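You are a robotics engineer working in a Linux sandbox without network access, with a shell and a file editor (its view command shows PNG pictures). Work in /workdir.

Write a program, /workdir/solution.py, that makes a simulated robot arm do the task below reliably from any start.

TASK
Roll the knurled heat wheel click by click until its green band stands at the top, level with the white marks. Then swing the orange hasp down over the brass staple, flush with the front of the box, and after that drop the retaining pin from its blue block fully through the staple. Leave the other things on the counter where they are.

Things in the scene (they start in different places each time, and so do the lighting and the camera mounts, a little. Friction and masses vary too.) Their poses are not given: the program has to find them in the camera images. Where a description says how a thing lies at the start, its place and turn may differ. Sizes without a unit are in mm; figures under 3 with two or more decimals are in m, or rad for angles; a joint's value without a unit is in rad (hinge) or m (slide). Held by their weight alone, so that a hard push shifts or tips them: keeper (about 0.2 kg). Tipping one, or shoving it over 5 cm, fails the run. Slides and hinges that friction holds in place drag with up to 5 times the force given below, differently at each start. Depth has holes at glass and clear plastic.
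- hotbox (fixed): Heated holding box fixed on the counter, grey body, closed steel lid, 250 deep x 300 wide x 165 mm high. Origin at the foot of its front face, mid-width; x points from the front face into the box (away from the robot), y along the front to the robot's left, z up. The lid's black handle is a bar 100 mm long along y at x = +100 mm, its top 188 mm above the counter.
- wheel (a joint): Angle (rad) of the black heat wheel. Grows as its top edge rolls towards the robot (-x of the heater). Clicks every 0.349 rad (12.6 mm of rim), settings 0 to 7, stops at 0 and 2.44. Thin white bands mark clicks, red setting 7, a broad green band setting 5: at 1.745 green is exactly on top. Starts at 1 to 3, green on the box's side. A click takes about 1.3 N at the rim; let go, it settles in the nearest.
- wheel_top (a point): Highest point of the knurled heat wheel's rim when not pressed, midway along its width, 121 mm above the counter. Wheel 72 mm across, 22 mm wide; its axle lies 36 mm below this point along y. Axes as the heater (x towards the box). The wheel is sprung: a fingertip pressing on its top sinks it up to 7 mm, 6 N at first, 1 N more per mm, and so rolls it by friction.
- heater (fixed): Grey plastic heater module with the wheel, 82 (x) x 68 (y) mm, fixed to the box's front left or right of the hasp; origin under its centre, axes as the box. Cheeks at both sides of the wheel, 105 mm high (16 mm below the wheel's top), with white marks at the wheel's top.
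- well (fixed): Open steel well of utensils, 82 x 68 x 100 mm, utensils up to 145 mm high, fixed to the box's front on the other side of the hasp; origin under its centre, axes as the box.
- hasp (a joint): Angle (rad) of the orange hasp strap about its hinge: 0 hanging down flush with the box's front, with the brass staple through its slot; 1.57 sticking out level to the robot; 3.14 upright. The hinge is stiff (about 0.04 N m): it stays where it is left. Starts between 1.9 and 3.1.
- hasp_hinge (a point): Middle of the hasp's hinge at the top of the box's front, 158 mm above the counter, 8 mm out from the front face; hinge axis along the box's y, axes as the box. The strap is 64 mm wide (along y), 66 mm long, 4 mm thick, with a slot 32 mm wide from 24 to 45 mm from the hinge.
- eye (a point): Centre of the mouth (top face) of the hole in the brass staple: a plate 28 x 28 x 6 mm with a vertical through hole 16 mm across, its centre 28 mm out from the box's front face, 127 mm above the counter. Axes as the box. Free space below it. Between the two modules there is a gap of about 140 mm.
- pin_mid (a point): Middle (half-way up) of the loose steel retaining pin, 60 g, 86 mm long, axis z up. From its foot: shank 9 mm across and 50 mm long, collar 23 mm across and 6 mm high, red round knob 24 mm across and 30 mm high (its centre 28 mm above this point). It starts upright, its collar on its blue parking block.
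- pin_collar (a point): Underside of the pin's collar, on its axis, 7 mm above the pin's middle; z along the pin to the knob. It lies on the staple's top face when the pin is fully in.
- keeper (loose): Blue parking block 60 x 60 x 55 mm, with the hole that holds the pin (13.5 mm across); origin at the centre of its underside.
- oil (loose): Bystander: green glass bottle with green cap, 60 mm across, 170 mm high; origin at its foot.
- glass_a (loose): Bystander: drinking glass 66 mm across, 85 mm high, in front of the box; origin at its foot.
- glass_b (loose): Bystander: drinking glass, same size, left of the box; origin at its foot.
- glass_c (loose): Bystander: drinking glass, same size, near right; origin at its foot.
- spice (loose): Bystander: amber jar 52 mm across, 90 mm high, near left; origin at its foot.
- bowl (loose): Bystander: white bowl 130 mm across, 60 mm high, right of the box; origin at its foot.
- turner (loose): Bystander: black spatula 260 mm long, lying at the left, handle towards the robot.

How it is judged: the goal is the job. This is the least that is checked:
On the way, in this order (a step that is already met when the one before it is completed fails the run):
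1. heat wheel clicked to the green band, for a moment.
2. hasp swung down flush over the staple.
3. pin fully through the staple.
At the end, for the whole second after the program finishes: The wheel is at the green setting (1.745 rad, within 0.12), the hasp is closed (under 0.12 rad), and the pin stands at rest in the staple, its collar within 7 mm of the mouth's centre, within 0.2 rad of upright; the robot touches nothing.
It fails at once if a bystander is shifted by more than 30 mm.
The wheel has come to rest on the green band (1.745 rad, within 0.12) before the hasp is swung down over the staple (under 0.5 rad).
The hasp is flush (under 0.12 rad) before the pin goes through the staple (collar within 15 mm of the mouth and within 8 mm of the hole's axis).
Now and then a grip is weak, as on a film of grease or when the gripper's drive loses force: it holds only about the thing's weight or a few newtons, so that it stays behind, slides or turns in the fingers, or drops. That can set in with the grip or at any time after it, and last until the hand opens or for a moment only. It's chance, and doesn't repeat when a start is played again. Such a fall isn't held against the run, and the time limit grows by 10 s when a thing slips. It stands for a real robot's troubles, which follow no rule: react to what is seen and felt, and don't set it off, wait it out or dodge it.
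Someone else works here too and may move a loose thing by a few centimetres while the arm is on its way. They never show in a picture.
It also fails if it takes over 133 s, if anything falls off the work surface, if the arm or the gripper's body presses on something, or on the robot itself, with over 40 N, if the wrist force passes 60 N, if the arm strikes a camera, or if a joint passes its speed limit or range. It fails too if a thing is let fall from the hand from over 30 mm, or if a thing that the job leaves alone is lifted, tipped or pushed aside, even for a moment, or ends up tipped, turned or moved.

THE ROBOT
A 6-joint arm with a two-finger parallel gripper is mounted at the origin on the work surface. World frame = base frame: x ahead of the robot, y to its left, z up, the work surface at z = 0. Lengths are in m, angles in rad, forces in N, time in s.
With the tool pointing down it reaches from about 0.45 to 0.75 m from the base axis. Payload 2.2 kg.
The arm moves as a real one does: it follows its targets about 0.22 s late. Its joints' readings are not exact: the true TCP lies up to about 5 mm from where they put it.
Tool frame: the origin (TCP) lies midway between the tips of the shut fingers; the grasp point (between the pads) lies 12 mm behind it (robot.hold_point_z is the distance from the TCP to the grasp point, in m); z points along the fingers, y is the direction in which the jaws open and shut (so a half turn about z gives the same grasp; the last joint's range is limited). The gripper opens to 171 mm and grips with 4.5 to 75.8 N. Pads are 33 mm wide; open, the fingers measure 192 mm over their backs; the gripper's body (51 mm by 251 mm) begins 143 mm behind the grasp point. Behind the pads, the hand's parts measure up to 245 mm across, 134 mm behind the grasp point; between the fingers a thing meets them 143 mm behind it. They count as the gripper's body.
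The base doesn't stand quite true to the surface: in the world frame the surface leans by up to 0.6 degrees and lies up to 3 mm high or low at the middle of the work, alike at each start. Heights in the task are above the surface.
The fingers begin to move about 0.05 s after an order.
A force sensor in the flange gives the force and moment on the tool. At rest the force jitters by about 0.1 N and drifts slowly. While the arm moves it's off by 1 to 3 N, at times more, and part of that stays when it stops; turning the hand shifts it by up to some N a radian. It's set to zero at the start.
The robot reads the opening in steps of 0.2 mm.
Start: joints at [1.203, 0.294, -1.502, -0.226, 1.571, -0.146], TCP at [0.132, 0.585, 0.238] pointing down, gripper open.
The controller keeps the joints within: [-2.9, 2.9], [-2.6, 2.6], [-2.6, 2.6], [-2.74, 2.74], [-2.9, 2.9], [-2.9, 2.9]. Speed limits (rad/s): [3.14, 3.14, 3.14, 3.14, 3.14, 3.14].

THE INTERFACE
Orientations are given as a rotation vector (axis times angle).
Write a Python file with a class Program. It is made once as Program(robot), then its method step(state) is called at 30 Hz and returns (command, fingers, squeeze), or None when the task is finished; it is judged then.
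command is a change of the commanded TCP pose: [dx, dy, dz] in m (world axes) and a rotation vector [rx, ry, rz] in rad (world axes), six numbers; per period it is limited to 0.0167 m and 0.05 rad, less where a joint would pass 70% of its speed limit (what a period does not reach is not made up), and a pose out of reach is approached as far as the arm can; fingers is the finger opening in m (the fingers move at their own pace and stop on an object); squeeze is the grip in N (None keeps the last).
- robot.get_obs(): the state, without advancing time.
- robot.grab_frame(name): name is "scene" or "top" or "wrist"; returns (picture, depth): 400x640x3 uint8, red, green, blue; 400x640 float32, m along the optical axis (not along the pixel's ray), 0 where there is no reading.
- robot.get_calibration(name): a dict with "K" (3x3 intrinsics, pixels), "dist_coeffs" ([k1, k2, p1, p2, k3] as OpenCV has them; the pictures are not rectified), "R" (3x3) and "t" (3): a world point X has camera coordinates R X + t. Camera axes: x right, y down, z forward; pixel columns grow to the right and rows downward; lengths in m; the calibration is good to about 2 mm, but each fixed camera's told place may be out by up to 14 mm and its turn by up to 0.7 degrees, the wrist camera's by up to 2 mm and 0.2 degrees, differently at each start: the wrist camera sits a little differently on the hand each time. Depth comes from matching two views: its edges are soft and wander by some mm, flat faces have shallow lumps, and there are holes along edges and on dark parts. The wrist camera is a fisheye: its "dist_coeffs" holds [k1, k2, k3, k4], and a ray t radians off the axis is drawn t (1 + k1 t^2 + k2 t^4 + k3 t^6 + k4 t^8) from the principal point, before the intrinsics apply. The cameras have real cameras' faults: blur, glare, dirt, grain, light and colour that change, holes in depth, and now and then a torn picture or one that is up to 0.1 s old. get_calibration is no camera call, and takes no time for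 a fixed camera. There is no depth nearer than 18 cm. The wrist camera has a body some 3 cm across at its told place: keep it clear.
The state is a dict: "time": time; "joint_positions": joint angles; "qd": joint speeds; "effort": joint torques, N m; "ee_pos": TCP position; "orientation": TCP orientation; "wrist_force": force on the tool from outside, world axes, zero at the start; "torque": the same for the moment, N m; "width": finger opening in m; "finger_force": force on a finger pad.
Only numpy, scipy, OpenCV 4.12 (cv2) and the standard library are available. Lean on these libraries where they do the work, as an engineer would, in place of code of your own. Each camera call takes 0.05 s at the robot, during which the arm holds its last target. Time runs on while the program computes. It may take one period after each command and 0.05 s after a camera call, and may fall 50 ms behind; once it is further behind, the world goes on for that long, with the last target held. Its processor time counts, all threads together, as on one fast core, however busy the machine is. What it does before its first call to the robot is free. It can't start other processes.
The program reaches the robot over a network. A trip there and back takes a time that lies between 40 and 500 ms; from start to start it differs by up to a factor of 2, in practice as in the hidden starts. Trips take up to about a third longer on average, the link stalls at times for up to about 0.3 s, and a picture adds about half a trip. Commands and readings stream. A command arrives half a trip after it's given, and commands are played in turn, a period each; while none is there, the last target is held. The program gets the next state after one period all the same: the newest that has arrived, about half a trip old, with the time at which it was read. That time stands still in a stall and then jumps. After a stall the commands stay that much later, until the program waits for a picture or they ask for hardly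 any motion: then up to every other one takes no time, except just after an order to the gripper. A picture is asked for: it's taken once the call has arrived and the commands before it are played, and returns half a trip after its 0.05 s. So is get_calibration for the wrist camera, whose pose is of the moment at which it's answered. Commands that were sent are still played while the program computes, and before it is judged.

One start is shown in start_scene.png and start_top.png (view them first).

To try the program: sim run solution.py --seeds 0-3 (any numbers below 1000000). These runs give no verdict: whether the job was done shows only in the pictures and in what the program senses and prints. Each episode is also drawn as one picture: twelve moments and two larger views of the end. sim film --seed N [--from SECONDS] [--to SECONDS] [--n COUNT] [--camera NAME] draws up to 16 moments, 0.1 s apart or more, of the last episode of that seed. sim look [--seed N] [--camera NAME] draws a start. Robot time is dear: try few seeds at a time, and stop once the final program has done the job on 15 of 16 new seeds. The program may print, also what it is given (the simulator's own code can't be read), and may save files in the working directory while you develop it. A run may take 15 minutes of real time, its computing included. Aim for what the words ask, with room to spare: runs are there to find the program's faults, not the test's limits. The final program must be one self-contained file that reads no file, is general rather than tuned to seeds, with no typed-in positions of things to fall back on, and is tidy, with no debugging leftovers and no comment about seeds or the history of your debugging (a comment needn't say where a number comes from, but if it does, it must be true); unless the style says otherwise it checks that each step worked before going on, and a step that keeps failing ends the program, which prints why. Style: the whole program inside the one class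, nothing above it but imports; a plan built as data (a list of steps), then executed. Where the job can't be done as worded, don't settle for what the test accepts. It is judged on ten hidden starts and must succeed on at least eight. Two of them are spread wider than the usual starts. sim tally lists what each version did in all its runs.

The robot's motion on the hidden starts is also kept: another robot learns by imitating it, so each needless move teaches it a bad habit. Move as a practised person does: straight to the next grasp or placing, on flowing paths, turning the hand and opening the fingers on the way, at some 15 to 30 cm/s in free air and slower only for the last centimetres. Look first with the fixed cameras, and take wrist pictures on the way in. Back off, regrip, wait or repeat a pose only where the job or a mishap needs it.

View /workdir/start_scene.png

View /workdir/start_top.png

```bash
cd /workdir; ls -la; sim --help; sim run --help; sim look --help; sim film --help; nproc; python3 -c "import cv2,scipy,numpy;print(cv2.__version__,scipy.__version__,numpy.__version__)"; pip list 2>/dev/null
```

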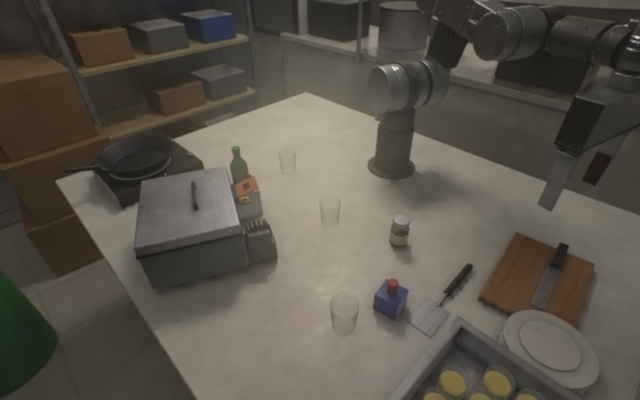

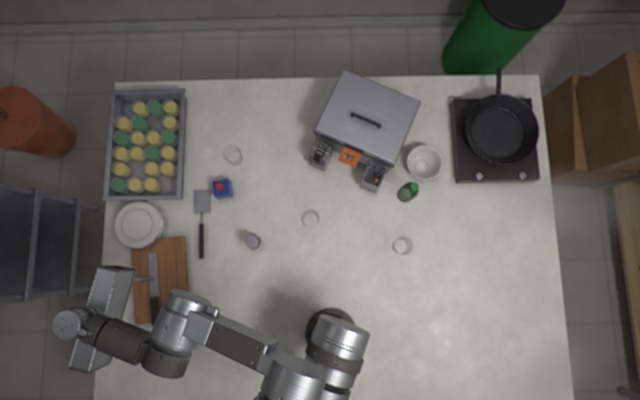

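```text
total 496
drwxr-xr-x  3 agent agent   4096 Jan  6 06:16 .
drwxr-xr-x 23 root  root    4096 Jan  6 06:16 ..
drwxr-xr-x  2 agent agent   4096 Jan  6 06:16 pics
-rw-r--r--  1 agent agent 251319 Jan  1  1970 start_scene.png
-rw-r--r--  1 agent agent 239931 Jan  1  1970 start_top.png
usage: sim [-h] {run,look,film,tally} ...

positional arguments:
  {run,look,film,tally}

options:
  -h, --help            show this help message and exit
usage: sim run [-h] [--seeds SEEDS] [--film] program

positional arguments:
  program

options:
  -h, --help     show this help message and exit
  --seeds SEEDS
  --film
usage: sim look [-h] [--seed SEED] [--camera CAMERA]

options:
  -h, --help       show this help message and exit
  --seed SEED
  --camera CAMERA
usage: sim film [-h] [--seed SEED] [--from START] [--to STOP] [--n N]
                [--camera CAMERA]

options:
  -h, --help       show this help message and exit
  --seed SEED
  --from START
  --to STOP
  --n N
  --camera CAMERA
4
4.12.0 1.16.1 2.3.5
```

```bash
cd /workdir; mkdir -p data; cat > cap.py <<'E'
import numpy as np, pickle, time, os
class Program:
    def __init__(s, robot):
        s.r=robot
        d={}
        for n in ("top","scene","wrist"):
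            d[n]=robot.grab_frame(n)+(robot.get_calibration(n),)
            print(n, robot.get_obs()['time'])
        d['obs']=robot.get_obs()
        print(d['obs'], [a for a in dir(robot) if a[0]!='_'], robot.hold_point_z)
        for n in ("top","scene","wrist"): print(n,d[n][2])
        k=len(os.listdir('data'))
        pickle.dump(d,open('data/cap%d.pkl'%k,'wb'))
    def step(s,st): return None
E
sim run cap.py --seeds 0-5; ls data pics; sim tally
```

```text
seed 0: ran (3.56 s)
  peaks (forces smoothed over 0.04 s; joint_speed as a share of its limit): {'wrist_N': 0.09, 'joint_speed': 0.0}
  printed:
    top 0.4167
    scene 1.0167
    wrist 2.0583
    {'time': 2.0583, 'joint_positions': array([ 1.20263688,  0.30225843, -1.50231173, -0.2204227 ,  1.5708409 ,
           -0.14628728]), 'qd': array([-6.37669308e-05, -1.29670203e-04, -2.82147822e-04,  2.24445452e-04,
           -5.05539456e-05, -2.05892055e-04]), 'effort': array([ 2.12051386e-01, -4.41294349e+01,  3.02808628e+01, -6.24073643e+00,
           -9.35902610e-03,  7.12745722e-05]), 'ee_pos': array([0.1311746 , 0.58307754, 0.23257863]), 'orientation': array([ 2.44845324,  1.9576425 , -0.01811063]), 'wrist_force': array([ 0.09585188, -0.07452065,  0.0310009 ]), 'torque': array([-0.01570221, -0.00293101,  0.00426417]), 'finger_force': 0.0, 'width': 0.171488} ['PlanningError', 'get_calibration', 'get_obs', 'grab_frame', 'hold_point_z'] 0.0115
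    top {'K': array([[392.58,   0.  , 317.79],
           [  0.  , 392.03, 199.69],
           [  0.  ,   0.  ,   1.  ]]), 'dist_coeffs': array([-0.05533,  0.06123, -0.00026,  0.00124, -0.02078]), 'R': array([[-0.01297941, -0.99988004, -0.00845207],
           [-0.98530891,  0.01422887, -0.17018779],
           [ 0.17028764,  0.00611897, -0.9853754 ]]), 't': array([0.04346302, 0.48664675, 1.37074788])}
    scene {'K': array([[352.43333333,   0.        , 319.5       ],
           [  0.        , 352.43333333, 199.5       ],
           [  0.        ,   0.        ,   1.        ]]), 'dist_coeffs': array([-0.05,  0.06,  0.  ,  0.  ,  0.  ]), 'R': array([[-0.75314868,  0.65762602,  0.01717788],
           [ 0.39680525,  0.47495994, -0.78546716],
           [-0.52470245, -0.58475728, -0.61866491]]), 't': array([ 0.30343899, -0.1159087 ,  1.38025609])}
    wrist {'K': array([[255.42857143,   0.        , 319.5       ],
           [  0.        , 256.28571429, 199.5       ],
           [  0.        ,   0.        ,   1.        ]]), 'dist_coeffs': array([-0.0314, -0.0143,  0.    ,  0.    ]), 'R': array([[ 9.75717010e-01, -2.19034647e-01, -3.74171802e-04],
           [-2.12062500e-01, -9.45083545e-01,  2.48689745e-01],
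           [-5.48252942e-02, -2.42571467e-01, -9.68583125e-01]]), 't': array([0.00710445, 0.54626725, 0.62517531])}
seed 1: ran (3.02 s)
  peaks (forces smoothed over 0.04 s; joint_speed as a share of its limit): {'wrist_N': 0.09, 'joint_speed': 0.0}
  printed:
    top 0.325
    scene 0.775
    wrist 1.5667
    {'time': 1.5667, 'joint_positions': array([ 1.20264729,  0.3022363 , -1.50230882, -0.22043331,  1.57083604,
           -0.14629553]), 'qd': array([-0.00102073, -0.00028934,  0.00026655, -0.00015937, -0.00050302,
            0.00050154]), 'effort': array([ 2.16804170e-01, -4.41267342e+01,  3.02776306e+01, -6.23656211e+00,
           -1.30821990e-02,  3.61196550e-03]), 'ee_pos': array([0.13117229, 0.58308436, 0.23259547]), 'orientation': array([ 2.44844593,  1.95767416, -0.01805861]), 'wrist_force': array([-0.06506766,  0.02469978, -0.13340672]), 'torque': array([ 0.00452509, -0.00599348,  0.00945199]), 'finger_force': 0.0, 'width': 0.171488} ['PlanningError', 'get_calibration', 'get_obs', 'grab_frame', 'hold_point_z'] 0.0115
    top {'K': array([[392.58,   0.  , 317.79],
           [  0.  , 392.03, 199.69],
           [  0.  ,   0.  ,   1.  ]]), 'dist_coeffs': array([-0.05533,  0.06123, -0.00026,  0.00124, -0.02078]), 'R': array([[-0.01955505, -0.99962368, -0.01923776],
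           [-0.98381993,  0.02266613, -0.17772057],
           [ 0.17808974,  0.01545116, -0.98389293]]), 't': array([0.07374449, 0.47214205, 1.38560321])}
    scene {'K': array([[352.43333333,   0.        , 319.5       ],
           [  0.        , 352.43333333, 199.5       ],
           [  0.        ,   0.        ,   1.        ]]), 'dist_coeffs': array([-0.05,  0.06,  0.  ,  0.  ,  0.  ]), 'R': array([[-0.73804537,  0.67466211,  0.01095752],
           [ 0.4057161 ,  0.45669116, -0.79172447],
           [-0.5391507 , -0.57988294, -0.61078007]]), 't': array([ 0.29962311, -0.13861191,  1.34992158])}
    wrist {'K': array([[255.42857143,   0.        , 319.5       ],
           [  0.        , 256.28571429, 199.5       ],
           [  0.        ,   0.        ,   1.        ]]), 'dist_coeffs': array([-0.0314, -0.0143,  0.    ,  0.    ]), 'R': array([[ 9.75716890e-01, -2.19035185e-01, -3.72972152e-04],
           [-2.12063358e-01, -9.45083567e-01,  2.48688929e-01],
           [-5.48241154e-02, -2.42570895e-01, -9.68583335e-01]]), 't': array([0.00710423, 0.54626814, 0.6251738 ])}
seed 2: ran (3.08 s)
  peaks (forces smoothed over 0.04 s; joint_speed as a share of its limit): {'wrist_N': 0.09, 'joint_speed': 0.0}
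  printed:
    top 0.3417
    scene 0.8333
    wrist 1.625
    {'time': 1.625, 'joint_positions': array([ 1.20264307,  0.30225609, -1.50231453, -0.22042532,  1.57083988,
           -0.14629914]), 'qd': array([ 0.00018411, -0.00061157, -0.00017103, -0.00057072, -0.00020246,
            0.00044197]), 'effort': array([ 2.06826240e-01, -4.41272070e+01,  3.02734214e+01, -6.24541039e+00,
           -1.72944020e-02,  7.19052209e-03]), 'ee_pos': array([0.13117128, 0.5830782 , 0.23257919]), 'orientation': array([ 2.44843579,  1.95766476, -0.01810695]), 'wrist_force': array([-0.08142325, -0.31909185, -0.21341111]), 'torque': array([-0.0016362 ,  0.00175434, -0.00072019]), 'finger_force': 0.0, 'width': 0.171488} ['PlanningError', 'get_calibration', 'get_obs', 'grab_frame', 'hold_point_z'] 0.0115
    top {'K': array([[392.58,   0.  , 317.79],
           [  0.  , 392.03, 199.69],
           [  0.  ,   0.  ,   1.  ]]), 'dist_coeffs': array([-0.05533,  0.06123, -0.00026,  0.00124, -0.02078]), 'R': array([[ 0.01305618, -0.99983164,  0.01289311],
           [-0.98393119, -0.01514268, -0.17790478],
           [ 0.17807007, -0.01036318, -0.98396324]]), 't': array([0.03263223, 0.49486321, 1.39784825])}
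    scene {'K': array([[352.43333333,   0.        , 319.5       ],
           [  0.        , 352.43333333, 199.5       ],
           [  0.        ,   0.        ,   1.        ]]), 'dist_coeffs': array([-0.05,  0.06,  0.  ,  0.  ,  0.  ]), 'R': array([[-0.74901928,  0.66241219, -0.01342418],
           [ 0.41131613,  0.44901855, -0.79322215],
           [-0.51941231, -0.59966027, -0.60878437]]), 't': array([ 0.32316043, -0.13744482,  1.38039618])}
    wrist {'K': array([[255.42857143,   0.        , 319.5       ],
           [  0.        , 256.28571429, 199.5       ],
           [  0.        ,   0.        ,   1.        ]]), 'dist_coeffs': array([-0.0314, -0.0143,  0.    ,  0.    ]), 'R': array([[ 9.75717292e-01, -2.19033389e-01, -3.74683437e-04],
           [-2.12061186e-01, -9.45083971e-01,  2.48689246e-01],
           [-5.48253558e-02, -2.42570942e-01, -9.68583253e-01]]), 't': array([0.0071047 , 0.54626996, 0.62517282])}
seed 3: ran (3.49 s, 0.1 s of it while the program computed)
  peaks (forces smoothed over 0.04 s; joint_speed as a share of its limit): {'wrist_N': 0.09, 'joint_speed': 0.0}
  printed:
    top 0.4083
    scene 0.9917
    wrist 1.9167
    {'time': 1.9167, 'joint_positions': array([ 1.20265167,  0.30225049, -1.50230902, -0.22042834,  1.57084358,
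           -0.14628091]), 'qd': array([0.00020382, 0.00038158, 0.00095215, 0.00013821, 0.00049275,
           0.00061761]), 'effort': array([ 2.09930385e-01, -4.41278000e+01,  3.02761030e+01, -6.24136977e+00,
           -1.69418934e-02,  7.78970183e-03]), 'ee_pos': array([0.13116646, 0.5830831 , 0.2325859 ]), 'orientation': array([ 2.44845325,  1.95765934, -0.01809064]), 'wrist_force': array([-0.16822893, -0.15459307, -0.01138961]), 'torque': array([-0.00442097,  0.00494292, -0.00594683]), 'finger_force': 0.0, 'width': 0.171488} ['PlanningError', 'get_calibration', 'get_obs', 'grab_frame', 'hold_point_z'] 0.0115
    top {'K': array([[392.58,   0.  , 317.79],
           [  0.  , 392.03, 199.69],
           [  0.  ,   0.  ,   1.  ]]), 'dist_coeffs': array([-0.05533,  0.06123, -0.00026,  0.00124, -0.02078]), 'R': array([[ 0.02351373, -0.99967965, -0.00936516],
           [-0.98865115, -0.02186194, -0.14863031],
           [ 0.14837796,  0.01275373, -0.98884848]]), 't': array([0.04612414, 0.46499957, 1.40833193])}
    scene {'K': array([[352.43333333,   0.        , 319.5       ],
           [  0.        , 352.43333333, 199.5       ],
           [  0.        ,   0.        ,   1.        ]]), 'dist_coeffs': array([-0.05,  0.06,  0.  ,  0.  ,  0.  ]), 'R': array([[-0.74912466,  0.6623983 , -0.00638227],
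           [ 0.40806515,  0.45385983, -0.79214524],
           [-0.52181901, -0.59601991, -0.61029926]]), 't': array([ 0.32851256, -0.13137569,  1.37537097])}
    wrist {'K': array([[255.42857143,   0.        , 319.5       ],
           [  0.        , 256.28571429, 199.5       ],
           [  0.        ,   0.        ,   1.        ]]), 'dist_coeffs': array([-0.0314, -0.0143,  0.    ,  0.    ]), 'R': array([[ 9.75717105e-01, -2.19034221e-01, -3.74154312e-04],
           [-2.12062104e-01, -9.45083694e-01,  2.48689516e-01],
           [-5.48251216e-02, -2.42571271e-01, -9.68583184e-01]]), 't': array([0.00710437, 0.54626836, 0.62517448])}
seed 4: ran (3.78 s, 0.07 s of it while the program computed)
  peaks (forces smoothed over 0.04 s; joint_speed as a share of its limit): {'wrist_N': 0.09, 'joint_speed': 0.0}
  printed:
    top 0.475
    scene 1.15
    wrist 2.2833
    {'time': 2.2833, 'joint_positions': array([ 1.20263968,  0.30224696, -1.50231434, -0.2204059 ,  1.57084334,
           -0.14629581]), 'qd': array([ 7.51417366e-05, -4.28718801e-04,  7.12107587e-04, -1.21712301e-04,
            9.36624773e-04,  3.82700195e-05]), 'effort': array([ 2.16220120e-01, -4.41334225e+01,  3.02734012e+01, -6.23835271e+00,
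           -1.52018319e-02,  6.27735376e-04]), 'ee_pos': array([0.1311703 , 0.58307315, 0.23258044]), 'orientation': array([ 2.44844067,  1.95765514, -0.01812334]), 'wrist_force': array([0.24029471, 0.0947573 , 0.02187167]), 'torque': array([ 0.00656844, -0.0046947 ,  0.00029613]), 'finger_force': 0.0, 'width': 0.171488} ['PlanningError', 'get_calibration', 'get_obs', 'grab_frame', 'hold_point_z'] 0.0115
    top {'K': array([[392.58,   0.  , 317.79],
           [  0.  , 392.03, 199.69],
           [  0.  ,   0.  ,   1.  ]]), 'dist_coeffs': array([-0.05533,  0.06123, -0.00026,  0.00124, -0.02078]), 'R': array([[ 0.00661892, -0.99974757, -0.02147048],
           [-0.9838423 , -0.00266906, -0.17901734],
           [ 0.17891485,  0.02230846, -0.98361162]]), 't': array([0.05696509, 0.47765482, 1.38434333])}
    scene {'K': array([[352.43333333,   0.        , 319.5       ],
           [  0.        , 352.43333333, 199.5       ],
           [  0.        ,   0.        ,   1.        ]]), 'dist_coeffs': array([-0.05,  0.06,  0.  ,  0.  ,  0.  ]), 'R': array([[-7.35334608e-01,  6.77703921e-01, -6.39578407e-04],
           [ 4.02975828e-01,  4.36484981e-01, -8.04419880e-01],
           [-5.44879340e-01, -5.91775512e-01, -5.94060812e-01]]), 't': array([ 0.28237482, -0.10880537,  1.39958806])}
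    wrist {'K': array([[255.42857143,   0.        , 319.5       ],
           [  0.        , 256.28571429, 199.5       ],
           [  0.        ,   0.        ,   1.        ]]), 'dist_coeffs': array([-0.0314, -0.0143,  0.    ,  0.    ]), 'R': array([[ 9.75717284e-01, -2.19033425e-01, -3.74578300e-04],
           [-2.12061218e-01, -9.45083836e-01,  2.48689732e-01],
           [-5.48253718e-02, -2.42571437e-01, -9.68583128e-01]]), 't': array([0.00710544, 0.54626707, 0.62517346])}
seed 5: ran (2.93 s)
  peaks (forces smoothed over 0.04 s; joint_speed as a share of its limit): {'wrist_N': 0.09, 'joint_speed': 0.0}
  printed:
    top 0.3
    scene 0.75
    wrist 1.4833
    {'time': 1.4833, 'joint_positions': array([ 1.20265561,  0.30225199, -1.50232293, -0.22041806,  1.57083874,
           -0.1462884 ]), 'qd': array([-0.00016073,  0.00026184, -0.00048922, -0.0003205 ,  0.0001446 ,
            0.00033542]), 'effort': array([ 2.13307174e-01, -4.41298790e+01,  3.02776702e+01, -6.24026866e+00,
           -1.36711785e-02, -3.24897600e-03]), 'ee_pos': array([0.13116242, 0.58307484, 0.23257585]), 'orientation': array([ 2.44842852,  1.9576626 , -0.01812152]), 'wrist_force': array([ 0.01703066, -0.44105925, -0.05849296]), 'torque': array([-0.02232453,  0.00133522,  0.01548097]), 'finger_force': 0.0, 'width': 0.171488} ['PlanningError', 'get_calibration', 'get_obs', 'grab_frame', 'hold_point_z'] 0.0115
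    top {'K': array([[392.58,   0.  , 317.79],
           [  0.  , 392.03, 199.69],
           [  0.  ,   0.  ,   1.  ]]), 'dist_coeffs': array([-0.05533,  0.06123, -0.00026,  0.00124, -0.02078]), 'R': array([[-0.02148027, -0.99975776,  0.00479757],
           [-0.98546632,  0.02036393, -0.16864592],
           [ 0.16850737, -0.00835041, -0.98566502]]), 't': array([0.04902561, 0.47152596, 1.3791512 ])}
    scene {'K': array([[352.43333333,   0.        , 319.5       ],
           [  0.        , 352.43333333, 199.5       ],
           [  0.        ,   0.        ,   1.        ]]), 'dist_coeffs': array([-0.05,  0.06,  0.  ,  0.  ,  0.  ]), 'R': array([[-0.77202478,  0.63520136,  0.02229295],
           [ 0.36941778,  0.47698025, -0.79750883],
           [-0.51721199, -0.60746117, -0.60289525]]), 't': array([ 0.34599265, -0.09514994,  1.36637047])}
    wrist {'K': array([[255.42857143,   0.        , 319.5       ],
           [  0.        , 256.28571429, 199.5       ],
           [  0.        ,   0.        ,   1.        ]]), 'dist_coeffs': array([-0.0314, -0.0143,  0.    ,  0.    ]), 'R': array([[ 9.75717443e-01, -2.19032716e-01, -3.74944507e-04],
           [-2.12060399e-01, -9.45083818e-01,  2.48690500e-01],
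           [-5.48257095e-02, -2.42572148e-01, -9.68582931e-01]]), 't': array([0.00710429, 0.54626901, 0.62517388])}
6 run
data:
cap0.pkl
cap1.pkl
cap2.pkl
cap3.pkl
cap4.pkl
cap5.pkl

pics:
version 1, cap.py: 6 runs, on seeds 0-5; peak wrist force 0 N, highest fall 0 mm, largest shift of a thing to be left alone 0 mm
The program as it stands hasn't run.
```

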